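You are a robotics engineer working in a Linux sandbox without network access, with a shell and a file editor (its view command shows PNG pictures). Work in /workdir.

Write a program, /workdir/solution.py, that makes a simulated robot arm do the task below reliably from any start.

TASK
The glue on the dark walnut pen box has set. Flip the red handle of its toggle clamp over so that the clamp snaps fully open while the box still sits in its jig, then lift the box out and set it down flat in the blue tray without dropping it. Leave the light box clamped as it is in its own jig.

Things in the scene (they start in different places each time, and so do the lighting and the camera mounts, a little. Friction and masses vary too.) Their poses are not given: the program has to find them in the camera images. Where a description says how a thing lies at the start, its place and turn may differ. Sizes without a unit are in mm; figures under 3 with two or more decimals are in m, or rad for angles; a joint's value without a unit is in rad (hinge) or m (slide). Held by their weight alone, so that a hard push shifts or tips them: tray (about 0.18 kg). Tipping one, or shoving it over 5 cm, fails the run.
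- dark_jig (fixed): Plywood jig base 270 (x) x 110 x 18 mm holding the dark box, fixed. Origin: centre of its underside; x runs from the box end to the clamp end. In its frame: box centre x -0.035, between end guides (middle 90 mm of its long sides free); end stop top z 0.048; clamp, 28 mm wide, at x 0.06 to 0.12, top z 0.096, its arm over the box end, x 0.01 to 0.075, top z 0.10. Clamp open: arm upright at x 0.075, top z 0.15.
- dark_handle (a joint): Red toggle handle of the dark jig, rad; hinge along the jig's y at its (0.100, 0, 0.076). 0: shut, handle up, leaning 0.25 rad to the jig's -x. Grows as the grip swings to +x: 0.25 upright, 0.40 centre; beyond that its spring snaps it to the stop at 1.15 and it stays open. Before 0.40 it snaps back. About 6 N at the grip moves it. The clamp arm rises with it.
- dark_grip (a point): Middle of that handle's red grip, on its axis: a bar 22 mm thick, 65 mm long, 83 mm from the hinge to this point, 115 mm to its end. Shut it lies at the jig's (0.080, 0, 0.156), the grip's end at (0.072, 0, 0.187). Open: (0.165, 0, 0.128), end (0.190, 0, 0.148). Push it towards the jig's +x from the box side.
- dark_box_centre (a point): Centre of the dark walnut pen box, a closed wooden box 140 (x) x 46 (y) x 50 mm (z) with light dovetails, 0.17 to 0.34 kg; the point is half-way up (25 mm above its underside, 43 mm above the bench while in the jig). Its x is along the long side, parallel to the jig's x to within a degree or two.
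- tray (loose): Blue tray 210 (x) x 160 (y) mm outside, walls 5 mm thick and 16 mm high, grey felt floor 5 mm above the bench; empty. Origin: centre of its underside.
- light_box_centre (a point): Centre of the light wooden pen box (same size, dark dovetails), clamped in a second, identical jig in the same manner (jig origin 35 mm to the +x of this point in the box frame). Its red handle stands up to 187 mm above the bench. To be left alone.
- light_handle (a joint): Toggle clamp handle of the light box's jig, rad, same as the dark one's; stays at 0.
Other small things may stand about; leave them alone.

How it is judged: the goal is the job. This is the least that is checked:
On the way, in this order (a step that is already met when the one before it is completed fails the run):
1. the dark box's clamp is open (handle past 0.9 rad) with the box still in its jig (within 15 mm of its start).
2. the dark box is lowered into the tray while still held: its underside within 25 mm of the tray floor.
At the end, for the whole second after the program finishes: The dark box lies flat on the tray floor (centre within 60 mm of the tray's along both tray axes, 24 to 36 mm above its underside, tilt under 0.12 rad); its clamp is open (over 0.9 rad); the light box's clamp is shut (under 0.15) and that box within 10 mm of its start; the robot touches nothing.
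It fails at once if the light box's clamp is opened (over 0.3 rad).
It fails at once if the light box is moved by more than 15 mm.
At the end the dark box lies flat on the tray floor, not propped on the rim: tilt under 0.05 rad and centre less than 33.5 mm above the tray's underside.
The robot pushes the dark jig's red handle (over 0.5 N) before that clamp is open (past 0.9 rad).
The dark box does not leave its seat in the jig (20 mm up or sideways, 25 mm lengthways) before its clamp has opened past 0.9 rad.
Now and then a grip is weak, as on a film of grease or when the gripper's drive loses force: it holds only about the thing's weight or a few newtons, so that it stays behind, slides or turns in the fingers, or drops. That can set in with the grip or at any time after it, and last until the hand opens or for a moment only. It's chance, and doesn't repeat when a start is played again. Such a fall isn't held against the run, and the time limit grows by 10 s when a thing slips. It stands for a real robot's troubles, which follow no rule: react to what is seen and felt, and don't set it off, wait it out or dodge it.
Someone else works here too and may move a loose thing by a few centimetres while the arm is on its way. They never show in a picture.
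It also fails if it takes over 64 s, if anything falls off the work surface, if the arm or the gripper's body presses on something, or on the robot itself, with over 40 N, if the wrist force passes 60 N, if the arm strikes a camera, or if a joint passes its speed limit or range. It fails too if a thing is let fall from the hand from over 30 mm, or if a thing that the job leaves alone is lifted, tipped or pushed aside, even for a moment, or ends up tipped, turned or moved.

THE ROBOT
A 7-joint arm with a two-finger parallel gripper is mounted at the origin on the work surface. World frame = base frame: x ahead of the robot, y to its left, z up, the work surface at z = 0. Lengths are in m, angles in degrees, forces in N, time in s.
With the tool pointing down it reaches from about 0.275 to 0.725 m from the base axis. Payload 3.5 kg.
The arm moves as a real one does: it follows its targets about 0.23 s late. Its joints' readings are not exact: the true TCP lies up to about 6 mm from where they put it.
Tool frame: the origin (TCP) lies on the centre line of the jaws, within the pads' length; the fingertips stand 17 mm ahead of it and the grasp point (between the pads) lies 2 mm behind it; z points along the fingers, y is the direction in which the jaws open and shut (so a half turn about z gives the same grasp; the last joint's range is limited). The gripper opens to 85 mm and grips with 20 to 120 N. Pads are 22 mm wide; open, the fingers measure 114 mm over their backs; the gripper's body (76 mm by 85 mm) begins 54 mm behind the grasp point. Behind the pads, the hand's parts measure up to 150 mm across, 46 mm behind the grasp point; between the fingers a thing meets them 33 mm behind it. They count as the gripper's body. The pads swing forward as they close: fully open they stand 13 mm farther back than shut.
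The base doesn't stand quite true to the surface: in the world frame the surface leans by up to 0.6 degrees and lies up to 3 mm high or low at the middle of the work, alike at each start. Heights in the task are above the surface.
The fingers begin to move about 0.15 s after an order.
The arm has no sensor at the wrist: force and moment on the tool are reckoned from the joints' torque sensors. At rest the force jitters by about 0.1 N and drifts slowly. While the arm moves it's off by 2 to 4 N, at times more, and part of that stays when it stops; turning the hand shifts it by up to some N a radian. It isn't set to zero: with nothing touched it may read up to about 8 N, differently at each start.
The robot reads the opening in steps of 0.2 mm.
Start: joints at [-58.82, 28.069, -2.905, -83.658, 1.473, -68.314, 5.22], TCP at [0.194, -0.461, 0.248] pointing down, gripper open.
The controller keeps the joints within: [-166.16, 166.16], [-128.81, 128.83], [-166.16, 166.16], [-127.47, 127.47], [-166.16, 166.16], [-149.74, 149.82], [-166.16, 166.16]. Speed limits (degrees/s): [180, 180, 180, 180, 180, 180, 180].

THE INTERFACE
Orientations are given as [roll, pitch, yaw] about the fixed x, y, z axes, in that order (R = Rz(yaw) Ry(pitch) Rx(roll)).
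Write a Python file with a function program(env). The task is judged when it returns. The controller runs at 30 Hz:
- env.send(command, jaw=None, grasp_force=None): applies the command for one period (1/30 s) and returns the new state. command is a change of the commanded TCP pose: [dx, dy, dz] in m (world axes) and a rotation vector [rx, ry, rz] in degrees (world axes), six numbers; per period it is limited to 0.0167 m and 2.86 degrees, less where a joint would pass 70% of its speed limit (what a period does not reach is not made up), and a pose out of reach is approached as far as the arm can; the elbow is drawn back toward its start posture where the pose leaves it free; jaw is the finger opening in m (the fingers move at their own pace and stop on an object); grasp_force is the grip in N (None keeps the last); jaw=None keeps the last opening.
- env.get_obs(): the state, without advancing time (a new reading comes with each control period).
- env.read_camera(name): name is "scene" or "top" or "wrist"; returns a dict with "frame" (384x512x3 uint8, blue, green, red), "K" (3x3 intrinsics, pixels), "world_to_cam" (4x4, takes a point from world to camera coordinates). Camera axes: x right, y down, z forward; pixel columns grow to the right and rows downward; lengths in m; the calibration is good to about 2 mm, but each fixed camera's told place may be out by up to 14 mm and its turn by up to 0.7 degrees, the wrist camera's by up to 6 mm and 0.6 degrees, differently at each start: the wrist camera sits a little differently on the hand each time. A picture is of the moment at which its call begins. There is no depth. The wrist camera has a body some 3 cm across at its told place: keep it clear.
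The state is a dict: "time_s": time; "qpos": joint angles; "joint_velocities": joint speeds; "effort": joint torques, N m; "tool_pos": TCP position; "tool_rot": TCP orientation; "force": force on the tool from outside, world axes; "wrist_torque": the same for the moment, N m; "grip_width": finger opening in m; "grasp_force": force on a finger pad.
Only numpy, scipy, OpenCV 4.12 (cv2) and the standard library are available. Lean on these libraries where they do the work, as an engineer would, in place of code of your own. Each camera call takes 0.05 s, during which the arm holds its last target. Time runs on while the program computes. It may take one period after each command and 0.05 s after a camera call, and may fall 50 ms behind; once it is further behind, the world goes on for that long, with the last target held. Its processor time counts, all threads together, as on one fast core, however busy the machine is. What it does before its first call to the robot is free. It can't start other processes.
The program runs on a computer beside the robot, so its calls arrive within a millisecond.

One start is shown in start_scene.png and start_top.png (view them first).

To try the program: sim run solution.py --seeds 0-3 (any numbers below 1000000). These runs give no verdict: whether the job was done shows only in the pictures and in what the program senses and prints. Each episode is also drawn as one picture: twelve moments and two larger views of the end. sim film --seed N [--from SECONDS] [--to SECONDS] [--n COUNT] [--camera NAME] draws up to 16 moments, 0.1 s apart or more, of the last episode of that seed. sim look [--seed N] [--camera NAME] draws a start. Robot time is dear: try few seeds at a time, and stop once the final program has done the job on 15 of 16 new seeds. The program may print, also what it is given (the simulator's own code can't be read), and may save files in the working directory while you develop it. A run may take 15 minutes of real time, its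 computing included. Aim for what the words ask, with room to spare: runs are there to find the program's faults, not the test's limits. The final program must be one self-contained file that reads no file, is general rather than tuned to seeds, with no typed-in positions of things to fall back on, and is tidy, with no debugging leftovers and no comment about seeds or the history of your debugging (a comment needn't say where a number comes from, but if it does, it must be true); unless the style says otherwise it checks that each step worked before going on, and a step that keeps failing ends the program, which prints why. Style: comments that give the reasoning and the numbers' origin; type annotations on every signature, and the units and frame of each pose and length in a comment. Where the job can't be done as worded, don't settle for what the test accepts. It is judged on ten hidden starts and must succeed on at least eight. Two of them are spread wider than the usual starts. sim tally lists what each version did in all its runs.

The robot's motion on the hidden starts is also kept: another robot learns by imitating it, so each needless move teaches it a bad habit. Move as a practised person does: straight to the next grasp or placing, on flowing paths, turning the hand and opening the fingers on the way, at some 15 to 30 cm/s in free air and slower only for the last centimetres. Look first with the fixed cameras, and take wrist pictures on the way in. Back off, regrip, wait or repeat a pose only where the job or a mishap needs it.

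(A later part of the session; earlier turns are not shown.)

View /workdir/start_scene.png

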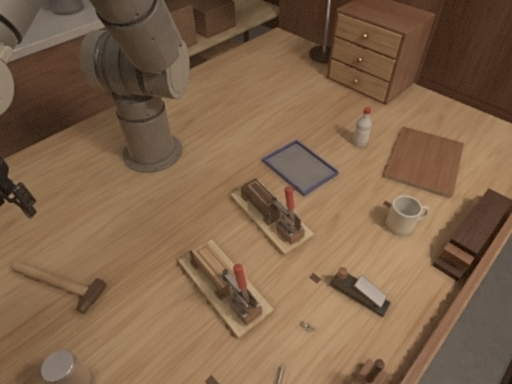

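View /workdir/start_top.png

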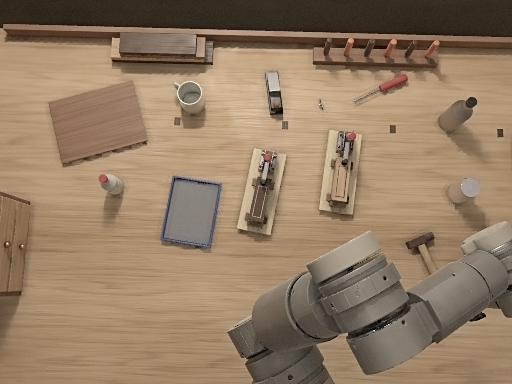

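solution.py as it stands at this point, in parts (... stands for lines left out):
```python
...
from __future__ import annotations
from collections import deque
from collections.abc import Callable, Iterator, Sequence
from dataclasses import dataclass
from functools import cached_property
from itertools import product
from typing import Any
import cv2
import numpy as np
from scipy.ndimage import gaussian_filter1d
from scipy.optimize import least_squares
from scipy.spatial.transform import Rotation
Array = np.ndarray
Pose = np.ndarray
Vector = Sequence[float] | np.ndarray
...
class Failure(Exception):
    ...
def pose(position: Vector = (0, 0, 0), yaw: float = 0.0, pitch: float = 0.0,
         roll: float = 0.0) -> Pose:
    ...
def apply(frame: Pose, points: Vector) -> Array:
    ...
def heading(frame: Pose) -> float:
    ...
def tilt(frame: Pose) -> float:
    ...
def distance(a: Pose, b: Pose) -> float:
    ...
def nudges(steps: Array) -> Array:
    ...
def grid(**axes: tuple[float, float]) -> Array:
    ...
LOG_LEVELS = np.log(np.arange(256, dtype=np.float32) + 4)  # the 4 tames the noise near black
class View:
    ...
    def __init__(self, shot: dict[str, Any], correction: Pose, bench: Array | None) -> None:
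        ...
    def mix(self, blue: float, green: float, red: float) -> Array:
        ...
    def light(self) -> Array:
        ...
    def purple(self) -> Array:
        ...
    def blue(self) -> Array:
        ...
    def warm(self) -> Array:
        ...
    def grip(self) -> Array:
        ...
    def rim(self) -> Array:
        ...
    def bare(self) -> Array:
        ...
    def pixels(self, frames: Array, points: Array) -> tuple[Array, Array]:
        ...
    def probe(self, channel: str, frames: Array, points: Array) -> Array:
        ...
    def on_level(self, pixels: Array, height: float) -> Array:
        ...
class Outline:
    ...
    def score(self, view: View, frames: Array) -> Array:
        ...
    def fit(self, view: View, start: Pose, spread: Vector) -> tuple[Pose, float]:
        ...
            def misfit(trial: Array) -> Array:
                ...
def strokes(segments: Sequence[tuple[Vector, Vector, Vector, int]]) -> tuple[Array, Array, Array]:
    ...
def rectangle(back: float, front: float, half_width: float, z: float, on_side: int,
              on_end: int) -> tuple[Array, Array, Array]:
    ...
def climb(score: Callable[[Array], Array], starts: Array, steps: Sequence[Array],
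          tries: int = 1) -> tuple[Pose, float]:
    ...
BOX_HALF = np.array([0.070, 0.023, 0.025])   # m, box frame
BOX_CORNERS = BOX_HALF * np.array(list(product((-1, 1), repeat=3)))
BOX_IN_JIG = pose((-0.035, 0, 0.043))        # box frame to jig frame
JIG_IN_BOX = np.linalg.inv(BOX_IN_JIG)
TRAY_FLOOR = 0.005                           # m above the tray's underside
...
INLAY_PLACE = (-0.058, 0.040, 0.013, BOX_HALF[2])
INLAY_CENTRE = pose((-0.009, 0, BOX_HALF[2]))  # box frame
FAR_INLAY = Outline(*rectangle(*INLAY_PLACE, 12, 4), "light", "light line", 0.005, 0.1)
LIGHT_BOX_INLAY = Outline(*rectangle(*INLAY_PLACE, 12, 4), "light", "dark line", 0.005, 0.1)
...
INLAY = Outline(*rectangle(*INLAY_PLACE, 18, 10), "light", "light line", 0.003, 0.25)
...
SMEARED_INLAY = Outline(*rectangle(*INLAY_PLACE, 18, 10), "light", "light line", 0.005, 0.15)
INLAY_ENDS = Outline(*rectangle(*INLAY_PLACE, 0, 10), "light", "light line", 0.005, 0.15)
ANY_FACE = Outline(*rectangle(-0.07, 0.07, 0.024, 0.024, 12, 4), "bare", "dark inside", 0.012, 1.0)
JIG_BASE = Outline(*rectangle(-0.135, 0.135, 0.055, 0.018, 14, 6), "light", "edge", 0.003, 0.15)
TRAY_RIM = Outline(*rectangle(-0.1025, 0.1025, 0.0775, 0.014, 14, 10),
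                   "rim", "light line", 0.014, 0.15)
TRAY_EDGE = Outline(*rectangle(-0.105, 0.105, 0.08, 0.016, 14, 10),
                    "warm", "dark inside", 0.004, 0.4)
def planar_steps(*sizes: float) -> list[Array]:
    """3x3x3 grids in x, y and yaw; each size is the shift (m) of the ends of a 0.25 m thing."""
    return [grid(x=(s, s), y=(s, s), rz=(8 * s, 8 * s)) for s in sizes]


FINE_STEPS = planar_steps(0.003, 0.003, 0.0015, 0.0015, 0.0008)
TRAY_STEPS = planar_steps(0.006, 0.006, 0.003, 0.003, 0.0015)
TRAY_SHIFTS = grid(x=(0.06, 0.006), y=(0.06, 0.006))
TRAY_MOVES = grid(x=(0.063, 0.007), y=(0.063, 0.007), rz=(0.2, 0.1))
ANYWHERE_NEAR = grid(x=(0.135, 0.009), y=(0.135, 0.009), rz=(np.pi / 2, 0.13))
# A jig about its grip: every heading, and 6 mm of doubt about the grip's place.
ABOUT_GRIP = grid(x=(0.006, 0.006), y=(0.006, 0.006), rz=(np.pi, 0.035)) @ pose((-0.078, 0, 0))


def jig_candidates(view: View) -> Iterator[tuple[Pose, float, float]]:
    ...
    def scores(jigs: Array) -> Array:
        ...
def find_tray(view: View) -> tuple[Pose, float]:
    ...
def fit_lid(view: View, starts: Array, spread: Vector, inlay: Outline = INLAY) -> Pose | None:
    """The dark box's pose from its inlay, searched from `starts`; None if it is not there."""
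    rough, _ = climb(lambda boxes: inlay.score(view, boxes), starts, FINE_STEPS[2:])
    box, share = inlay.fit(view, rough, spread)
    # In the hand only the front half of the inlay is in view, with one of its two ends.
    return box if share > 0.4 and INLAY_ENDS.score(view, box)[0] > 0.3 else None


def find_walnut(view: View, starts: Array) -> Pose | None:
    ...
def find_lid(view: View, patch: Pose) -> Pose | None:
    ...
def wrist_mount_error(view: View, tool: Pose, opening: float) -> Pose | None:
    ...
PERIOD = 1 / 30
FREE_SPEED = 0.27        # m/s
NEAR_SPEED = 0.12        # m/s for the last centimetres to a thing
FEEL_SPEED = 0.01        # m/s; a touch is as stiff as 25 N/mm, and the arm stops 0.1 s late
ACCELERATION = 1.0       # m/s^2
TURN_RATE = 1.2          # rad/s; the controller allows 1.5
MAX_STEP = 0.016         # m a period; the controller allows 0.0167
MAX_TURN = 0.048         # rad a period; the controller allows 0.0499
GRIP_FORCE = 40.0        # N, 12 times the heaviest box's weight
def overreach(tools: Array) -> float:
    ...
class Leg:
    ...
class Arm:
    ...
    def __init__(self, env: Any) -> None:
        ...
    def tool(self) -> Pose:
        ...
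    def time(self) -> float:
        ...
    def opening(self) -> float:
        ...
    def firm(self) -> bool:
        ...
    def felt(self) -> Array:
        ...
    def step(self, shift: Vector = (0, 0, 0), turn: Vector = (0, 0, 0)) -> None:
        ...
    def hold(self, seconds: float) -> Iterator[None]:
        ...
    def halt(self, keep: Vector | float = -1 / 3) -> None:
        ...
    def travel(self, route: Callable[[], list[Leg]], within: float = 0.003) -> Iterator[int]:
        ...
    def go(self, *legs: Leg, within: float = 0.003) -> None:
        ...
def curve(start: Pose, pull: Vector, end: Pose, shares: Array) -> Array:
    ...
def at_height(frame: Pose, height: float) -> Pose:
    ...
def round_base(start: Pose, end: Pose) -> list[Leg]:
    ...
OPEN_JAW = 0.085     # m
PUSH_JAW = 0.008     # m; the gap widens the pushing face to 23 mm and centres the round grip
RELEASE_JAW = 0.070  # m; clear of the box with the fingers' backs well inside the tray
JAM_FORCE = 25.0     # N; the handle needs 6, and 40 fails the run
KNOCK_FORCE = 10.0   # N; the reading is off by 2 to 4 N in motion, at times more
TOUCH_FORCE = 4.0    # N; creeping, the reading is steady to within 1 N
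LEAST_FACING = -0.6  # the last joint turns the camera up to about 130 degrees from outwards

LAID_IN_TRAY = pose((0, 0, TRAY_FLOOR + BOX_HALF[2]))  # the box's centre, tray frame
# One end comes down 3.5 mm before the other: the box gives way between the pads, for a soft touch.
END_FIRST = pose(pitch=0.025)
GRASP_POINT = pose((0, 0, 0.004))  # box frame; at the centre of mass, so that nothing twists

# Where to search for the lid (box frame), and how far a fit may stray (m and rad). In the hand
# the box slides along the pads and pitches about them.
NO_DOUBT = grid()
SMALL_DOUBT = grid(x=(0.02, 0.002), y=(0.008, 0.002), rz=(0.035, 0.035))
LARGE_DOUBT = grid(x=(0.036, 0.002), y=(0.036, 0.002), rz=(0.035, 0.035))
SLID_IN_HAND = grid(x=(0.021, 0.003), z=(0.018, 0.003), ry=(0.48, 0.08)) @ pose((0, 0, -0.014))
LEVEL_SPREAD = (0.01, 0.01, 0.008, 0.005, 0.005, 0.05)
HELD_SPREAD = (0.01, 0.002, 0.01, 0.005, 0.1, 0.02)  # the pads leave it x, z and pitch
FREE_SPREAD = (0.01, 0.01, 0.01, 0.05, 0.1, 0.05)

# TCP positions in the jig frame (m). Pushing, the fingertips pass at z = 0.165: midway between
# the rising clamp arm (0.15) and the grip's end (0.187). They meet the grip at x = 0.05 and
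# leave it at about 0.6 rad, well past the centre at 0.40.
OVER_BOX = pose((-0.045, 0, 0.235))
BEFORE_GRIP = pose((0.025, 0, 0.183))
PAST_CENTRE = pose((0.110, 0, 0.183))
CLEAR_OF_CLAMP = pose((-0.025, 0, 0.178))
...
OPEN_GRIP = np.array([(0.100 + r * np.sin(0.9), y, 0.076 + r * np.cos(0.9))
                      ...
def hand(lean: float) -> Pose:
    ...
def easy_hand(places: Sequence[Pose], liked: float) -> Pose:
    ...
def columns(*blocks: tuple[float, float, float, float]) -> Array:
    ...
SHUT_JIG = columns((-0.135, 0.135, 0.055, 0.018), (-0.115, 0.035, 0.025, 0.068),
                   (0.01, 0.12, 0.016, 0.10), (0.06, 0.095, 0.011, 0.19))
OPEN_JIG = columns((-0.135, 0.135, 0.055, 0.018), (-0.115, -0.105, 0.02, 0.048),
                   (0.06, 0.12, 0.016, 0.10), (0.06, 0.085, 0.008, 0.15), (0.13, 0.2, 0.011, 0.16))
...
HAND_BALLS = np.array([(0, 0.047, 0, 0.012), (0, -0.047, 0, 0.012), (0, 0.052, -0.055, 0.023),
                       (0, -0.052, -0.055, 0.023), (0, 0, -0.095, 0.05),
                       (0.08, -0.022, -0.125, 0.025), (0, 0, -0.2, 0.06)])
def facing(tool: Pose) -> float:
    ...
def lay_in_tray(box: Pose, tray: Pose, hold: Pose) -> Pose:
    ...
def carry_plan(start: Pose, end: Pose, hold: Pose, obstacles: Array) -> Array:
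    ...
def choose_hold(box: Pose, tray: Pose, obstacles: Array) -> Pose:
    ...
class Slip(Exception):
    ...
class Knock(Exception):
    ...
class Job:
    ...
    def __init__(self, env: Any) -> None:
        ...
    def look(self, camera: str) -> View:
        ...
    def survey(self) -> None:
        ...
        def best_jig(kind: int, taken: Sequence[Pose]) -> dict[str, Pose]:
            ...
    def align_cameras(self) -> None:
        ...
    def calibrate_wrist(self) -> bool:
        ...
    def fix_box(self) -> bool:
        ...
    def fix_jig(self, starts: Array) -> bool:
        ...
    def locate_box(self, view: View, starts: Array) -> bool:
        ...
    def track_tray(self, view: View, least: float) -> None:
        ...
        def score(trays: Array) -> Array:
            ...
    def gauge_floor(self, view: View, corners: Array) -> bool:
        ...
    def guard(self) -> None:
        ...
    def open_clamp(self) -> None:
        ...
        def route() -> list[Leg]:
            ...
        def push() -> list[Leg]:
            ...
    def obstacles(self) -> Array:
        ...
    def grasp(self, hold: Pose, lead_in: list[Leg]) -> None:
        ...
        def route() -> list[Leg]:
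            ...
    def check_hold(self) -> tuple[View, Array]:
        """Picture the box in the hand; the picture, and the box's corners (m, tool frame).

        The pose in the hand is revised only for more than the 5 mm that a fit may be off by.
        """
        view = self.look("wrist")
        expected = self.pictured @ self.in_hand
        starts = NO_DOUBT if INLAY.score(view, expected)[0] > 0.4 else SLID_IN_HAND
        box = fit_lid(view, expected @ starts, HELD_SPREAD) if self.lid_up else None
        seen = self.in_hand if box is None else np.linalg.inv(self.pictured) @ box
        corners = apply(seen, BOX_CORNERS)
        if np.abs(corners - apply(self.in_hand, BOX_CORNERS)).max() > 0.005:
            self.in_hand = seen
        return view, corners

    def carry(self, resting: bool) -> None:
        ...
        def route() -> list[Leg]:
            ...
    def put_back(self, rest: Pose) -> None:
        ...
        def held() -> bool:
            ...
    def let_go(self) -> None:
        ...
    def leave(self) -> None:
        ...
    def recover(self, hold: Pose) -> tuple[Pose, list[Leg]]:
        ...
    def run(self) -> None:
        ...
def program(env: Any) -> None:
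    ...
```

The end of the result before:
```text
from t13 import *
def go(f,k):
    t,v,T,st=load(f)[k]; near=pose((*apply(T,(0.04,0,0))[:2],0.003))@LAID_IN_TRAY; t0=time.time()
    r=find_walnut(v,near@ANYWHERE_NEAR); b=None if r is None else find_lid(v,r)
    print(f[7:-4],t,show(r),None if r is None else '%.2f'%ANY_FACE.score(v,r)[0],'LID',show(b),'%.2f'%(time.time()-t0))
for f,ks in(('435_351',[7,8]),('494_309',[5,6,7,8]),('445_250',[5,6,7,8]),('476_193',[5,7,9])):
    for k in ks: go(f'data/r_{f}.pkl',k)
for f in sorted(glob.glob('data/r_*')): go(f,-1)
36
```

```bash
cd /workdir && cat t13.py | head -30; cat > t21.py <<'E'
from solution import *
import pickle,glob
np.set_printoptions(precision=2,suppress=True,linewidth=170)
def frames(f):
    d=pickle.load(open(f,'rb')); w=[s for s in d['shots'] if s[0]=='wrist']
    o=d['log'][0][1]; r,p,y=np.radians(o['tool_rot']); T0=pose(o['tool_pos'],y,p,r); t2c=w[0][2]['world_to_cam']@T0
    bench=View(w[0][2],np.eye(4),None).bench; out=[]
    for n,t,shot,st in w:
        lg=min(d['log'],key=lambda l:abs(l[1]['time_s']-t))
        T=np.linalg.inv(shot['world_to_cam'])@t2c
        if lg[2]==0.0 and 0.043<lg[1]['grip_width']<0.053: out.append((t,View(shot,T@st['mount']@np.linalg.inv(T),bench),T,st))
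    return out
def rel(a,b):
    d=np.linalg.inv(a)@b; return '%s p%.2f'%(np.round(d[:3,3]*1e3,1),Rotation.from_matrix(d[:3,:3]).as_rotvec()[1])
if __name__=='__main__':
  for f in sorted(glob.glob('data/r_*')):
    try: F=frames(f); t,v,T,st=F[0]
    except Exception as e: continue
    if 'in_hand' not in st: continue
    e=T@st['in_hand']; b=fit_lid(v,e@NO_DOUBT,HELD_SPREAD); c=fit_lid(v,e@SLID_IN_HAND,HELD_SPREAD)
    print(f[7:-4],'%.2f'%INLAY.score(v,e)[0],'| near',b is not None and (rel(e,b),'%.2f'%INLAY.score(v,b)[0]),'| wide',c is not None and (rel(e,c),'%.2f'%INLAY.score(v,c)[0]))
E
OPENBLAS_NUM_THREADS=1 python3 t21.py
```

```text
from solution import *
import solution,pickle,glob,time
np.set_printoptions(precision=1,suppress=True,linewidth=170)
def load(f):
    d=pickle.load(open(f,'rb')); S=d['shots']; W=[i for i,s in enumerate(S) if s[0]=='wrist']
    o=d['log'][0][1]; r=np.radians(o['tool_rot']); M=S[W[0]][2]['world_to_cam']@pose(o['tool_pos'],r[2],r[1],r[0])
    b0=View(S[W[0]][2],np.eye(4),None).bench; out=[]
    for i in W[1:]:
        n,t,sh,st=S[i]; T=np.linalg.inv(sh['world_to_cam'])@M
        out.append((t,View(sh,T@st['mount']@np.linalg.inv(T),b0),T,st))
    return out
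def show(b): return None if b is None else (b[:3,3]*1e3,Rotation.from_matrix(b[:3,:3]).as_euler('xyz',True))
if __name__=='__main__':
  for f in sorted(glob.glob('data/r_*')):
    L=load(f); print(f)
    ref=[x for x in L if x[2][2,3]<.09]
    if not ref: continue
    true=ref[0][3]['box'] if False else None
    # approach fixes
    k=[i for i,x in enumerate(L) if x[2][2,3]<.09][0]; B=L[k-1][3]['box']
    for j,(t,v,T,st) in enumerate(L[:2]):
        r=[]
        for O in(INLAY,SMEARED_INLAY):
            b=fit_lid(v,st['box']@(SMALL_DOUBT if j else LARGE_DOUBT),LEVEL_SPREAD,O)
            r.append(None if b is None else (np.linalg.inv(B)@b)[:3,3]*1e3)
        print('   fix',r,end='')
    print()
    # tray
    fin=L[-1]
    class J: pass
352_366 0.57 | near ('[0.4 0.1 2.2] p-0.01', '0.60') | wide ('[0.1 0.2 2.4] p-0.00', '0.57')
429_-298 0.36 | near ('[-0.1 -0.3  3.4] p0.02', '0.52') | wide ('[-0.  -0.2  3.4] p0.02', '0.51')
435_351 0.55 | near ('[ 1.2 -0.3  0.4] p-0.03', '0.56') | wide ('[ 1.  -0.3  0.3] p-0.02', '0.56')
445_250 0.59 | near ('[ 0.6 -0.1  0.9] p-0.01', '0.59') | wide ('[ 0.6 -0.1  1. ] p-0.01', '0.59')
456_319 0.33 | near ('[1.3 0.1 2.9] p-0.04', '0.53') | wide ('[1.8 0.1 2.7] p-0.06', '0.53')
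461_-327 0.16 | near ('[ 1.  -1.1  1.5] p-0.02', '0.57') | wide ('[ 1.  -1.1  1.4] p-0.02', '0.57')
467_-90 0.50 | near ('[ 0.7 -0.8  0.3] p-0.02', '0.59') | wide ('[ 0.5 -0.7  0.6] p-0.02', '0.57')
472_5 0.36 | near ('[ 0.1 -0.   5.2] p0.03', '0.53') | wide ('[ 0.3 -0.1  4.9] p0.02', '0.53')
476_193 0.59 | near ('[ 1.1 -0.4 -0.3] p-0.01', '0.59') | wide ('[ 1.1 -0.5 -0.3] p-0.02', '0.59')
479_8 0.37 | near ('[ 0.9 -0.6  3.2] p-0.03', '0.57') | wide ('[ 0.6 -0.6  3.3] p-0.02', '0.57')
485_-273 0.31 | near ('[ 0.4 -0.7  1.6] p0.01', '0.56') | wide ('[ 0.7 -0.7  1.6] p-0.01', '0.58')
489_323 0.55 | near ('[0.  0.1 1.5] p-0.01', '0.55') | wide ('[0.1 0.1 1.5] p-0.01', '0.55')
491_280 0.52 | near ('[-0.  -0.3  0. ] p-0.00', '0.54') | wide ('[ 0.3 -0.3 -0.2] p-0.01', '0.54')
494_309 0.57 | near ('[0.6 0.2 2.4] p-0.02', '0.55') | wide ('[0.5 0.2 2.5] p-0.02', '0.55')
503_-304 0.34 | near ('[ 0.8 -0.8  1. ] p-0.01', '0.55') | wide ('[ 0.8 -0.8  1. ] p-0.01', '0.55')
508_-362 0.56 | near ('[-0.4 -0.2  1.4] p-0.00', '0.57') | wide ('[ 0.5 -0.3  1.1] p-0.03', '0.57')
513_-264 0.58 | near ('[ 0.7 -0.2  1.4] p-0.02', '0.59') | wide ('[ 0.5 -0.2  1.2] p-0.02', '0.59')
523_-286 0.54 | near ('[ 0.4 -0.6  1.4] p-0.02', '0.59') | wide ('[-0.  -0.6  1.3] p-0.01', '0.59')
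523_323 0.55 | near ('[ 0.3 -0.4  1.1] p-0.02', '0.57') | wide ('[ 0.8 -0.4  1.1] p-0.03', '0.56')
523_68 0.57 | near ('[0.1 0.2 1. ] p0.00', '0.57') | wide ('[0.3 0.2 1.2] p-0.00', '0.57')
526_-6 0.46 | near ('[ 0.5 -0.6  1. ] p-0.02', '0.55') | wide ('[ 0.7 -0.6  1. ] p-0.02', '0.55')
532_325 0.56 | near ('[1.2 0.  1.4] p-0.02', '0.56') | wide ('[1.4 0.  1.4] p-0.02', '0.56')
543_-258 0.31 | near ('[ 0.8 -1.1  0.7] p-0.03', '0.59') | wide ('[ 0.1 -0.9  1.5] p-0.00', '0.57')
545_-3 0.36 | near ('[ 0.4 -0.4  3. ] p-0.01', '0.58') | wide False
546_40 0.59 | near ('[ 0.2 -0.2  1.8] p-0.02', '0.58') | wide ('[ 0.6 -0.2  1.7] p-0.03', '0.59')
550_-129 0.35 | near ('[ 1.7 -0.8  2.5] p-0.01', '0.57') | wide ('[ 2.6 -0.9  2. ] p-0.04', '0.61')
550_-299 0.53 | near ('[0.3 0.2 1.5] p0.01', '0.55') | wide ('[0.3 0.2 1.5] p0.01', '0.55')
551_-127 0.36 | near ('[ 1.3 -0.7  3.3] p-0.00', '0.57') | wide ('[ 1.5 -0.7  3.3] p-0.00', '0.57')
555_-105 0.56 | near ('[ 1.4 -0.1  1. ] p-0.02', '0.57') | wide ('[ 1.4 -0.1  0.7] p-0.02', '0.57')
570_116 0.53 | near ('[ 0.2 -0.4  0.9] p0.01', '0.55') | wide ('[ 0.7 -0.5  0.8] p-0.01', '0.57')
572_128 0.55 | near ('[ 0.5 -0.4  0.8] p-0.01', '0.58') | wide ('[ 0.6 -0.4  0.6] p-0.02', '0.56')
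573_238 0.59 | near ('[0.4 0.  1.5] p-0.02', '0.58') | wide ('[ 0.5 -0.   1.4] p-0.02', '0.59')
574_238 0.59 | near ('[0.4 0.1 1.7] p-0.02', '0.58') | wide ('[ 0.8 -0.   1.4] p-0.03', '0.59')
588_-153 0.36 | near ('[ 0.8 -0.2  2.9] p-0.02', '0.57') | wide ('[ 0.6 -0.2  2.9] p-0.02', '0.57')
597_153 0.33 | near ('[ 1.  -0.5  4.4] p0.02', '0.55') | wide ('[ 1.8 -0.8  3.6] p-0.01', '0.57')
```

```bash
cd /workdir && cat > t22.py <<'E'
from t21 import *
import time
rng=np.random.default_rng(0)
F=frames('data/r_545_-3.pkl')
e0=F[0][3]['in_hand']; print(rel(e0,F[1][3]['in_hand']))
for t,v,T,st in F[1:]: print(t,INLAY.score(v,T@st['in_hand']),INLAY_ENDS.score(v,T@st['in_hand']),INLAY.score(v,T@e0))
def old(v,e):
    return fit_lid(v,e@(NO_DOUBT if INLAY.score(v,e)[0]>.4 else SLID_IN_HAND),HELD_SPREAD)
def sc(v,b): return (INLAY.score(v,b)+0.5*INLAY_ENDS.score(v,b))
def mk(tries,wideO,G):
  def new(v,e):
    b,_=INLAY.fit(v,climb(lambda x:INLAY.score(v,x),e[None],FINE_STEPS[2:])[0],HELD_SPREAD)
    if INLAY.score(v,b)[0]>0.48 and INLAY_ENDS.score(v,b)[0]>0.4: return b
    S=e@G; val=wideO.score(v,S)+INLAY_ENDS.score(v,S)*.5
    fits=[INLAY.fit(v,S[i],HELD_SPREAD)[0] for i in np.argsort(-val)[:tries]]
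    b=max(fits,key=lambda b:sc(v,b)[0])
    return b if INLAY.score(v,b)[0]>0.45 and INLAY_ENDS.score(v,b)[0]>0.3 else None
  return new
M=dict(old=old,n1=mk(1,INLAY,SLID_IN_HAND),n4=mk(4,INLAY,SLID_IN_HAND),s1=mk(1,SMEARED_INLAY,SLID_IN_HAND),s4=mk(4,SMEARED_INLAY,SLID_IN_HAND))
R={k:[] for k in M}; tr=[]
for f in sorted(glob.glob('data/r_*')):
    try: F=frames(f); e=F[0][3]['in_hand']
    except Exception: continue
    for t,v,T,st in F[:4]:
        b=fit_lid(v,T@e@NO_DOUBT,HELD_SPREAD)
        if b is None or INLAY.score(v,b)[0]<.45: print('skip',f,t,b is not None and INLAY.score(v,b)); continue
        tr.append((INLAY.score(v,b)[0],INLAY_ENDS.score(v,b)[0]))
        for k in range(5):
            P=np.eye(4) if k==0 else pose((rng.uniform(-.012,.012),rng.uniform(-.001,.001),rng.uniform(-.01,.01)),pitch=rng.uniform(-.3,.3)*(k>2))
            ex=T@e if k==0 else b@np.linalg.inv(pose((0,0,-.008))@P) if k>1 else b@pose((0,0,.005))
            for n,m in M.items():
                t0=time.process_time(); c=m(v,ex); dt=time.process_time()-t0
                R[n].append((k,np.nan if c is None else np.abs(apply(c,BOX_CORNERS)-apply(b,BOX_CORNERS)).max(),dt))
print(np.percentile(tr,[0,5,50,100],axis=0))
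for n,r in R.items():
    r=np.array(r); print(n,[(int(np.isnan(x).sum()),int((x>.007).sum())) for x in (r[r[:,0]==k,1] for k in range(5))],len(r)//5,'t %.3f %.3f'%(r[:,2].mean(),r[:,2].max()))
E
OPENBLAS_NUM_THREADS=1 python3 t22.py
```

```text
[18.  -1.   1.9] p-0.45
6.35 [0.58] [0.48] [0.34]
7.45 [0.54] [0.47] [0.46]
7.7333 [0.55] [0.46] [0.47]
skip data/r_445_250.pkl 12.4917 False
skip data/r_445_250.pkl 12.875 False
[[0.51 0.41]
 [0.53 0.5 ]
 [0.57 0.5 ]
 [0.72 0.5 ]]
old [(1, 1), (0, 8), (7, 5), (1, 4), (2, 5)] 127 t 0.026 0.080
n1 [(0, 0), (0, 0), (1, 8), (0, 5), (1, 2)] 127 t 0.026 0.127
n4 [(0, 0), (0, 0), (0, 9), (0, 6), (0, 5)] 127 t 0.037 0.236
s1 [(0, 0), (0, 0), (2, 11), (1, 7), (1, 8)] 127 t 0.026 0.120
s4 [(0, 0), (0, 0), (1, 11), (0, 15), (1, 9)] 127 t 0.037 0.216
```

```bash
cd /workdir && python3 - <<'E'
s=open('t22.py').read()
a=s.index('def mk('); b=s.index('R={k')
s=s[:a]+'''
def mk(tries,ps,thr,pen=0.0):
  SP=(0.015,0.002,0.015,0.005,ps,0.02)
  def new(v,e):
    b,sh=INLAY.fit(v,climb(lambda x:INLAY.score(v,x),e[None],FINE_STEPS[2:])[0],HELD_SPREAD)
    SH.append(sh)
    if sh>thr and INLAY_ENDS.score(v,b)[0]>0.3: return b
    S=e@SLID_IN_HAND; val=INLAY.score(v,S)
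    fits=[INLAY.fit(v,S[i],SP) for i in np.argsort(-val)[:tries]]
    b,sh=max(fits,key=lambda b:b[1]-pen*tilt(np.linalg.inv(e)@b[0]))
    return b if sh>0.4 and INLAY_ENDS.score(v,b)[0]>0.3 else None
  return new
SH=[]
M=dict(a=mk(1,.5,.5),b=mk(3,.5,.5),c=mk(3,.5,.45),d=mk(3,1,.5),e=mk(3,.3,.5,.2))
'''+s[b:]
s=s.replace("tr.append((INLAY.score(v,b)[0],","tr.append((INLAY.fit(v,b,HELD_SPREAD)[1],")
open('t22.py','w').write(s)
E
OPENBLAS_NUM_THREADS=1 python3 t22.py
```

```text
[18.  -1.   1.9] p-0.45
6.35 [0.58] [0.48] [0.34]
7.45 [0.54] [0.47] [0.46]
7.7333 [0.55] [0.46] [0.47]
skip data/r_445_250.pkl 12.4917 False
skip data/r_445_250.pkl 12.875 False
[[0.46 0.41]
 [0.52 0.5 ]
 [0.57 0.5 ]
 [0.71 0.5 ]]
a [(0, 1), (0, 1), (1, 3), (1, 1), (1, 2)] 127 t 0.025 0.106
b [(0, 1), (0, 0), (0, 2), (0, 0), (1, 3)] 127 t 0.032 0.189
c [(0, 0), (0, 0), (0, 2), (0, 0), (1, 2)] 127 t 0.030 0.161
d [(0, 1), (0, 0), (0, 2), (0, 0), (1, 3)] 127 t 0.032 0.169
e [(0, 0), (0, 0), (0, 0), (0, 0), (1, 2)] 127 t 0.032 0.181
```

```bash
cd /workdir && cat > ed.py <<'E'
s=open('solution.py').read()
def rep(a,b):
    global s
    assert s.count(a)==1,(s.count(a),a)
    s=s.replace(a,b)
rep('''# Where to search for the lid (box frame), and how far a fit may stray (m and rad). In the hand
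# the box slides along the pads and pitches about them.
NO_DOUBT = grid()
''','''# Where to search for the lid (box frame), and how far a fit may stray (m and rad).
''')
rep('''SLID_IN_HAND = grid(x=(0.021, 0.003), z=(0.018, 0.003), ry=(0.48, 0.08)) @ pose((0, 0, -0.014))
''','')
rep('''HELD_SPREAD = (0.01, 0.002, 0.01, 0.005, 0.1, 0.02)  # the pads leave it x, z and pitch
''','')
rep('''TRAY_MOVES = ''','''# Between the pads the box can only slide in its x and z, and pitch.
SLID_IN_HAND = grid(x=(0.021, 0.003), z=(0.018, 0.003), ry=(0.48, 0.08)) @ pose((0, 0, -0.014))
TRAY_MOVES = ''')
rep('''    # In the hand only the front half of the inlay is in view, with one of its two ends.
    return box if share > 0.4 and INLAY_ENDS.score(view, box)[0] > 0.3 else None
''','''    # Part of the inlay may be hidden, but one of its two ends has to show.
    return box if share > 0.4 and INLAY_ENDS.score(view, box)[0] > 0.3 else None


def fit_held_lid(view: View, expected: Pose) -> Pose | None:
    """The pose of the box in the hand, which may have slid from `expected`; None if not seen.

    Only the front half of the inlay is in view, so a good fit has a share of 0.5 to 0.7, and a
    strongly pitched pose can look much like the true one. Hence the expected pose stands if it
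    fits, and among the others the lesser turn is preferred.
    """
    rough, _ = climb(lambda boxes: INLAY.score(view, boxes), expected[None], FINE_STEPS[2:])
    box, share = INLAY.fit(view, rough, (0.01, 0.002, 0.01, 0.005, 0.1, 0.02))
    if share > 0.5 and INLAY_ENDS.score(view, box)[0] > 0.3:
        return box
    starts = expected @ SLID_IN_HAND
    fits = [INLAY.fit(view, start, (0.015, 0.002, 0.015, 0.005, 0.3, 0.02))
            for start in starts[np.argsort(-INLAY.score(view, starts))[:3]]]
    box, share = max(fits, key=lambda fit: fit[1] - 0.2 * tilt(np.linalg.inv(expected) @ fit[0]))
    return box if share > 0.4 and INLAY_ENDS.score(view, box)[0] > 0.3 else None
''')
rep('''        expected = self.pictured @ self.in_hand
        starts = NO_DOUBT if INLAY.score(view, expected)[0] > 0.4 else SLID_IN_HAND
        box = fit_lid(view, expected @ starts, HELD_SPREAD) if self.lid_up else None
''','''        box = fit_held_lid(view, self.pictured @ self.in_hand) if self.lid_up else None
''')
open('solution.py','w').write(s)
E
python3 ed.py && awk 'length>100{print FILENAME": "FNR}' solution.py; grep -n 'NO_DOUBT\|HELD_SPREAD' solution.py; cat > t23.py <<'E'
from t21 import *
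for f in sorted(glob.glob('data/r_*')):
    try: F=frames(f); e=F[0][3]['in_hand']
    except Exception: continue
    out=[]
    for t,v,T,st in F[:4]:
        b=fit_held_lid(v,T@e); out.append(None if b is None else round(float(np.abs(apply(b,BOX_CORNERS)-apply(T@e,BOX_CORNERS)).max()*1e3),1))
    print(f[7:-4],out)
E
OPENBLAS_NUM_THREADS=1 python3 t23.py; cat solution.py rec.py > dev.py && sim run dev.py --seeds 144 2>&1 | tail -22
```

```text
352_366 [3.0, 2.9, 2.5, 2.2]
429_-298 [5.0, 5.9, 4.7, 5.1]
435_351 [2.4, 2.2, 1.6, 1.6]
445_250 [1.5, 2.1, None, None]
456_319 [6.0, 6.0, 5.9, 4.8]
461_-327 [3.1, 3.9, 3.4]
467_-90 [2.0, 1.7, 1.9]
472_5 [6.4, 8.6, 8.2, 9.3]
476_193 [1.3, 37.8, 39.2, 38.6]
479_8 [5.3, 5.6, 5.9]
485_-273 [2.1, 3.8, 3.5]
489_323 [2.1, 2.1, 2.6]
491_280 [0.3, 0.3, 0.7]
494_309 [4.0, 4.6, 12.9, 12.8]
503_-304 [1.7, 8.5, 8.4, 8.7]
508_-362 [1.6, 1.2, 1.8, 2.1]
513_-264 [2.8, 1.9, 3.6, 2.6]
523_-286 [2.8, 3.0, 2.6, 3.1]
523_323 [2.2, 2.7, 2.1, 1.6]
523_68 [1.3, 2.1, 1.6]
526_-6 [2.3, 2.9, 2.6]
532_325 [2.6, 2.8, 3.0]
543_-258 [2.6, 1.5, 1.7]
545_-3 [3.6, 3.1, 2.8, 2.4]
546_40 [3.5, 4.3, 3.2, 4.0]
550_-129 [3.1, 5.3, 2.0, 0.8]
550_-299 [2.1, 2.1, 3.5, 2.8]
551_-127 [3.3, 3.4, 4.8, 3.8]
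555_-105 [2.5, 2.5, 1.6, 1.7]
570_116 [1.3, 1.6, 2.6, 2.4]
572_128 [1.6, 1.9, 1.8, 1.7]
573_238 [2.8, 3.1, 4.2, 3.2]
574_238 [2.8, 2.9, 3.3, 3.7]
588_-153 [4.4, 3.8, 4.9, 4.7]
597_153 [5.8, 3.8, 4.5]
seed 144: ran (11.17 s)
  peaks (forces smoothed over 0.04 s; joint_speed as a share of its limit): {'wrist_N': 10.44, 'joint_speed': 0.27}; upsets: ['tray was moved 30 mm at 1.4 s']
  printed:
      jig t=2.08 True [14.  -8.9  3.9] -0.6
      jig t=2.43 True [-0.9  0.7 -0.6] -0.1
      box t=4.83 True [-1.2 -0.2 -1.3] -0.2
      tray t=5.52 None [ 17. -25.   0.] 0.0 sc 0.86
      hold t=5.97 moved 0.0 [ 1.  -0.3  2.1] [ 0.3 -0.6  5.1] gf 42
      hold t=6.35 moved 0.5 [ 0.7 -0.4  2.2] [ 0.3 -0.6  5.1] gf 42
      tray t=7.20 None [ 0. -0.  0.] 0.0 sc 0.86
      hold t=7.55 moved 1.4 [ 0.7 -0.2  3.1] [ 0.3 -0.6  5.1] gf 42
      tray t=7.55 None [0. 0. 0.] 0.0 sc 0.12
      hold t=7.87 moved 1.9 [ 1.4 -0.1  3.5] [ 0.3 -0.6  5.1] gf 42
      tray t=7.87 None [-8. -0.  0.] -3.4 sc 0.64
      let go t=8.72 z above expected 1.6
      tray t=9.82 None [4. 1. 0.] 2.1 sc 0.87
    done: the clamp is open and the dark box lies in the tray
    data/r_545_-3.pkl yaw -18 jigz 3.3 tray [ 0.549 -0.271]
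      final [-4.5 -3.2 31.5] yaw -2.2 tilt 1.4
seed 144 drawn, picture: /workdir/pics/film_60_144.png
1 run
```

```bash
cd /workdir && sim run solution.py --seeds 200-207 2>&1 | tail -60
```

```text
seed 200: ran (12.17 s, 0.17 s of it while the program computed)
  peaks (forces smoothed over 0.04 s; joint_speed as a share of its limit): {'wrist_N': 11.08, 'joint_speed': 0.25}
  printed:
    done: the clamp is open and the dark box lies in the tray
seed 201: ran (10.91 s, 0.14 s of it while the program computed)
  peaks (forces smoothed over 0.04 s; joint_speed as a share of its limit): {'wrist_N': 10.06, 'joint_speed': 0.26}
  printed:
    done: the clamp is open and the dark box lies in the tray
seed 202: ran (11.01 s, 0.17 s of it while the program computed)
  peaks (forces smoothed over 0.04 s; joint_speed as a share of its limit): {'wrist_N': 9.61, 'joint_speed': 0.29}
  printed:
    done: the clamp is open and the dark box lies in the tray
seed 203: ran (12.16 s, 0.42 s of it while the program computed)
  peaks (forces smoothed over 0.04 s; joint_speed as a share of its limit): {'wrist_N': 10.59, 'joint_speed': 0.25}; upsets: ['tray was moved 23 mm at 8.5 s']
  printed:
    done: the clamp is open and the dark box lies in the tray
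seed 204: ran (11.02 s, 0.12 s of it while the program computed)
  peaks (forces smoothed over 0.04 s; joint_speed as a share of its limit): {'wrist_N': 10.62, 'joint_speed': 0.21}
  printed:
    done: the clamp is open and the dark box lies in the tray
seed 205: ran (12.07 s)
  peaks (forces smoothed over 0.04 s; joint_speed as a share of its limit): {'wrist_N': 9.59, 'joint_speed': 0.29}; upsets: ['tray was moved 21 mm at 7.8 s']
  printed:
    done: the clamp is open and the dark box lies in the tray
seed 206: ran (11.35 s, 0.42 s of it while the program computed)
  peaks (forces smoothed over 0.04 s; joint_speed as a share of its limit): {'wrist_N': 10.36, 'joint_speed': 0.22}; upsets: ['tray was moved 22 mm at 7.3 s']
  printed:
    done: the clamp is open and the dark box lies in the tray
seed 207: ran (12.49 s, 0.16 s of it while the program computed)
  peaks (forces smoothed over 0.04 s; joint_speed as a share of its limit): {'wrist_N': 11.08, 'joint_speed': 0.3}; upsets: ['tray was moved 16 mm at 8.1 s']
  printed:
    done: the clamp is open and the dark box lies in the tray
seed 200 drawn, picture: /workdir/pics/film_68_200.png
seed 201 drawn, picture: /workdir/pics/film_68_201.png
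seed 202 drawn, picture: /workdir/pics/film_68_202.png
seed 203 drawn, picture: /workdir/pics/film_68_203.png
seed 204 drawn, picture: /workdir/pics/film_68_204.png
seed 205 drawn, picture: /workdir/pics/film_68_205.png
seed 206 drawn, picture: /workdir/pics/film_68_206.png
seed 207 drawn, picture: /workdir/pics/film_68_207.png
8 run
```

```bash
cd /workdir && sim run solution.py --seeds 208-215 2>&1 | tail -60; python3 - <<'E'
import cv2,glob,numpy as np
ims=[]
for s in range(200,216):
    f=sorted(glob.glob(f'/workdir/pics/film_*_{s}.png'))[-1]; im=cv2.imread(f)
    a=np.hstack([cv2.resize(im[675:,:600],(400,300),interpolation=cv2.INTER_AREA),cv2.resize(im[450:675,900:],(400,300))])
    ims.append(cv2.putText(a,str(s),(300,290),0,.8,(0,255,0),2))
for k in (0,1): cv2.imwrite(f'/workdir/z{k}.png',np.vstack([np.hstack(ims[8*k+i:8*k+i+2]) for i in range(0,8,2)]))
E
```

View /workdir/z0.png

View /workdir/z1.png

```text
seed 208: ran (11.66 s, 0.26 s of it while the program computed)
  peaks (forces smoothed over 0.04 s; joint_speed as a share of its limit): {'wrist_N': 10.7, 'joint_speed': 0.27}
  printed:
    done: the clamp is open and the dark box lies in the tray
seed 209: ran (12.17 s)
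  peaks (forces smoothed over 0.04 s; joint_speed as a share of its limit): {'wrist_N': 10.62, 'joint_speed': 0.3}
  printed:
    done: the clamp is open and the dark box lies in the tray
seed 210: ran (11.35 s, 0.25 s of it while the program computed)
  peaks (forces smoothed over 0.04 s; joint_speed as a share of its limit): {'wrist_N': 10.71, 'joint_speed': 0.22}; upsets: ['tray was moved 23 mm at 7.5 s']
  printed:
    done: the clamp is open and the dark box lies in the tray
seed 211: ran (10.67 s, 0.2 s of it while the program computed)
  peaks (forces smoothed over 0.04 s; joint_speed as a share of its limit): {'wrist_N': 17.95, 'joint_speed': 0.27}; upsets: ['tray was moved 22 mm at 6.6 s']
  printed:
    done: the clamp is open and the dark box lies in the tray
seed 212: ran (11.43 s)
  peaks (forces smoothed over 0.04 s; joint_speed as a share of its limit): {'wrist_N': 9.97, 'joint_speed': 0.31}
  printed:
    done: the clamp is open and the dark box lies in the tray
seed 213: ran (10.82 s, 0.18 s of it while the program computed)
  peaks (forces smoothed over 0.04 s; joint_speed as a share of its limit): {'wrist_N': 10.51, 'joint_speed': 0.23}
  printed:
    done: the clamp is open and the dark box lies in the tray
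seed 214: ran (13.28 s, 0.12 s of it while the program computed)
  peaks (forces smoothed over 0.04 s; joint_speed as a share of its limit): {'wrist_N': 10.13, 'joint_speed': 0.33}; upsets: ['tray was moved 24 mm at 9.0 s']
  printed:
    done: the clamp is open and the dark box lies in the tray
seed 215: ran (11.42 s, 0.18 s of it while the program computed)
  peaks (forces smoothed over 0.04 s; joint_speed as a share of its limit): {'wrist_N': 10.2, 'joint_speed': 0.28}; upsets: ['tray was moved 25 mm at 7.2 s']
  printed:
    done: the clamp is open and the dark box lies in the tray
seed 208 drawn, picture: /workdir/pics/film_76_208.png
seed 209 drawn, picture: /workdir/pics/film_76_209.png
seed 210 drawn, picture: /workdir/pics/film_76_210.png
seed 211 drawn, picture: /workdir/pics/film_76_211.png
seed 212 drawn, picture: /workdir/pics/film_76_212.png
seed 213 drawn, picture: /workdir/pics/film_76_213.png
seed 214 drawn, picture: /workdir/pics/film_76_214.png
seed 215 drawn, picture: /workdir/pics/film_76_215.png
8 run
```

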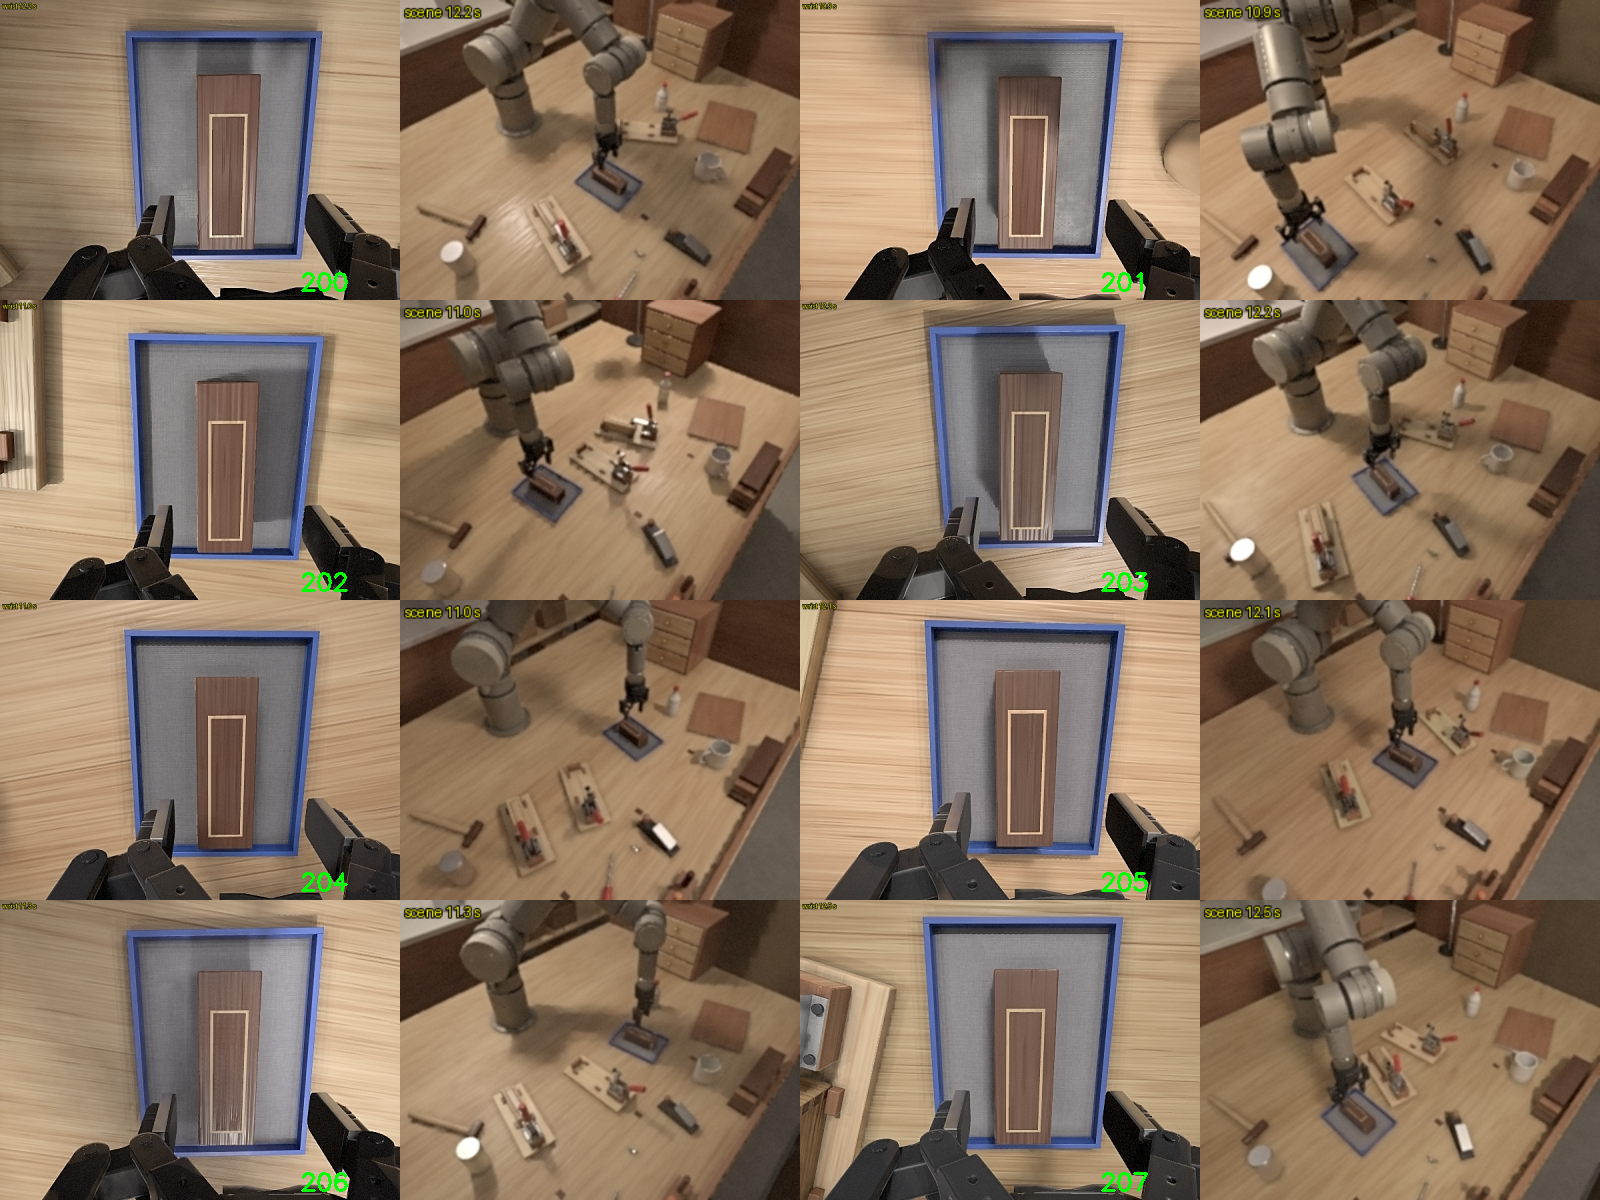

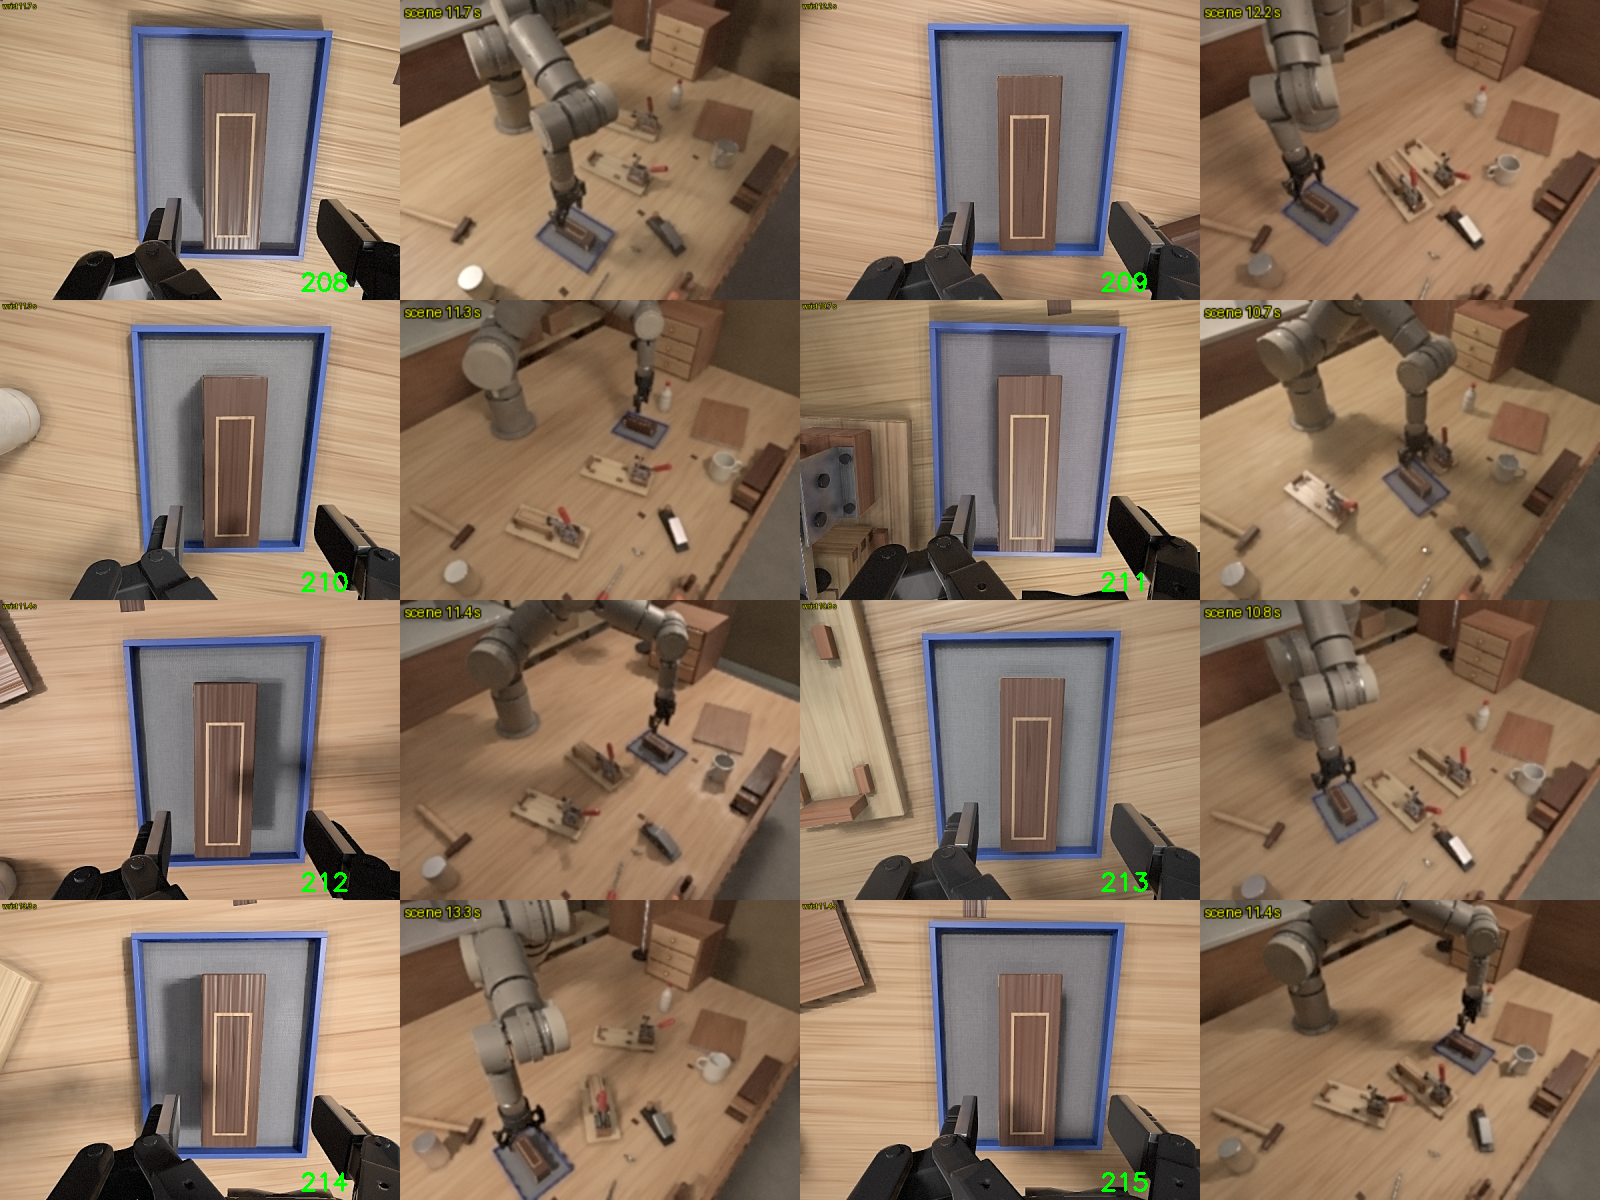

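```bash
cd /workdir && sim tally | tail -70; grep -n 'open(\|import \|print(' solution.py; wc -l solution.py
```

```text
versions 1-8: 23 runs
version 9, dev_f.py: 2 runs, on seeds 6-7; peak wrist force 22 N, highest fall 35 mm, largest shift of a thing to be left alone 0 mm
version 10, dev_f.py: 1 runs, on seeds 8; peak wrist force 23 N, highest fall 0 mm, largest shift of a thing to be left alone 0 mm
version 11, dev_f.py: 2 runs, on seeds 9-10; peak wrist force 11 N, highest fall 53 mm, largest shift of a thing to be left alone 2 mm
version 12, dev.py: 8 runs, on seeds 12-19; peak wrist force 22 N, highest fall 1 mm, largest shift of a thing to be left alone 0 mm
version 13, dev.py: 2 runs, on seeds 12,15; peak wrist force 24 N, highest fall 0 mm, largest shift of a thing to be left alone 0 mm
version 14, dev_f.py: 2 runs, on seeds 9-10; peak wrist force 21 N, highest fall 74 mm, largest shift of a thing to be left alone 0 mm
version 15, dev_f.py: 1 runs, on seeds 5; peak wrist force 22 N, highest fall 0 mm, largest shift of a thing to be left alone 0 mm
version 16, dev.py: 12 runs, on seeds 20-31; peak wrist force 57 N, highest fall 0 mm, largest shift of a thing to be left alone 0 mm
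version 17, dev.py: 4 runs, on seeds 22,24,26,28; peak wrist force 11 N, highest fall 0 mm, largest shift of a thing to be left alone 0 mm
version 18, dev.py: 2 runs, on seeds 136,144; peak wrist force 20 N, highest fall 10 mm, largest shift of a thing to be left alone 0 mm
version 19, dev.py: 1 runs, on seeds 144; peak wrist force 10 N, highest fall 0 mm, largest shift of a thing to be left alone 0 mm
version 20, solution.py as it stands: 16 runs, on seeds 200-215; peak wrist force 18 N, highest fall 1 mm, largest shift of a thing to be left alone 0 mm
12:from __future__ import annotations
14:from collections import deque
15:from collections.abc import Callable, Iterator, Sequence
16:from dataclasses import dataclass
17:from functools import cached_property
18:from itertools import product
19:from typing import Any
21:import cv2
22:import numpy as np
23:from scipy.ndimage import gaussian_filter1d
24:from scipy.optimize import least_squares
25:from scipy.spatial.transform import Rotation
947:            print("the wrist camera could not be checked on the fingers; using its told mount")
958:            print("the clamp did not snap open; pushing again")
1088:        print("no touch was felt at the tray's floor")
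1180:                print(f"{knock}; going on from higher up")
1183:                print(f"{slip}; taking it again")
1193:        print("done: the clamp is open and the dark box lies in the tray")
1195:        print(f"stopped: {failure}")
1195 solution.py
```

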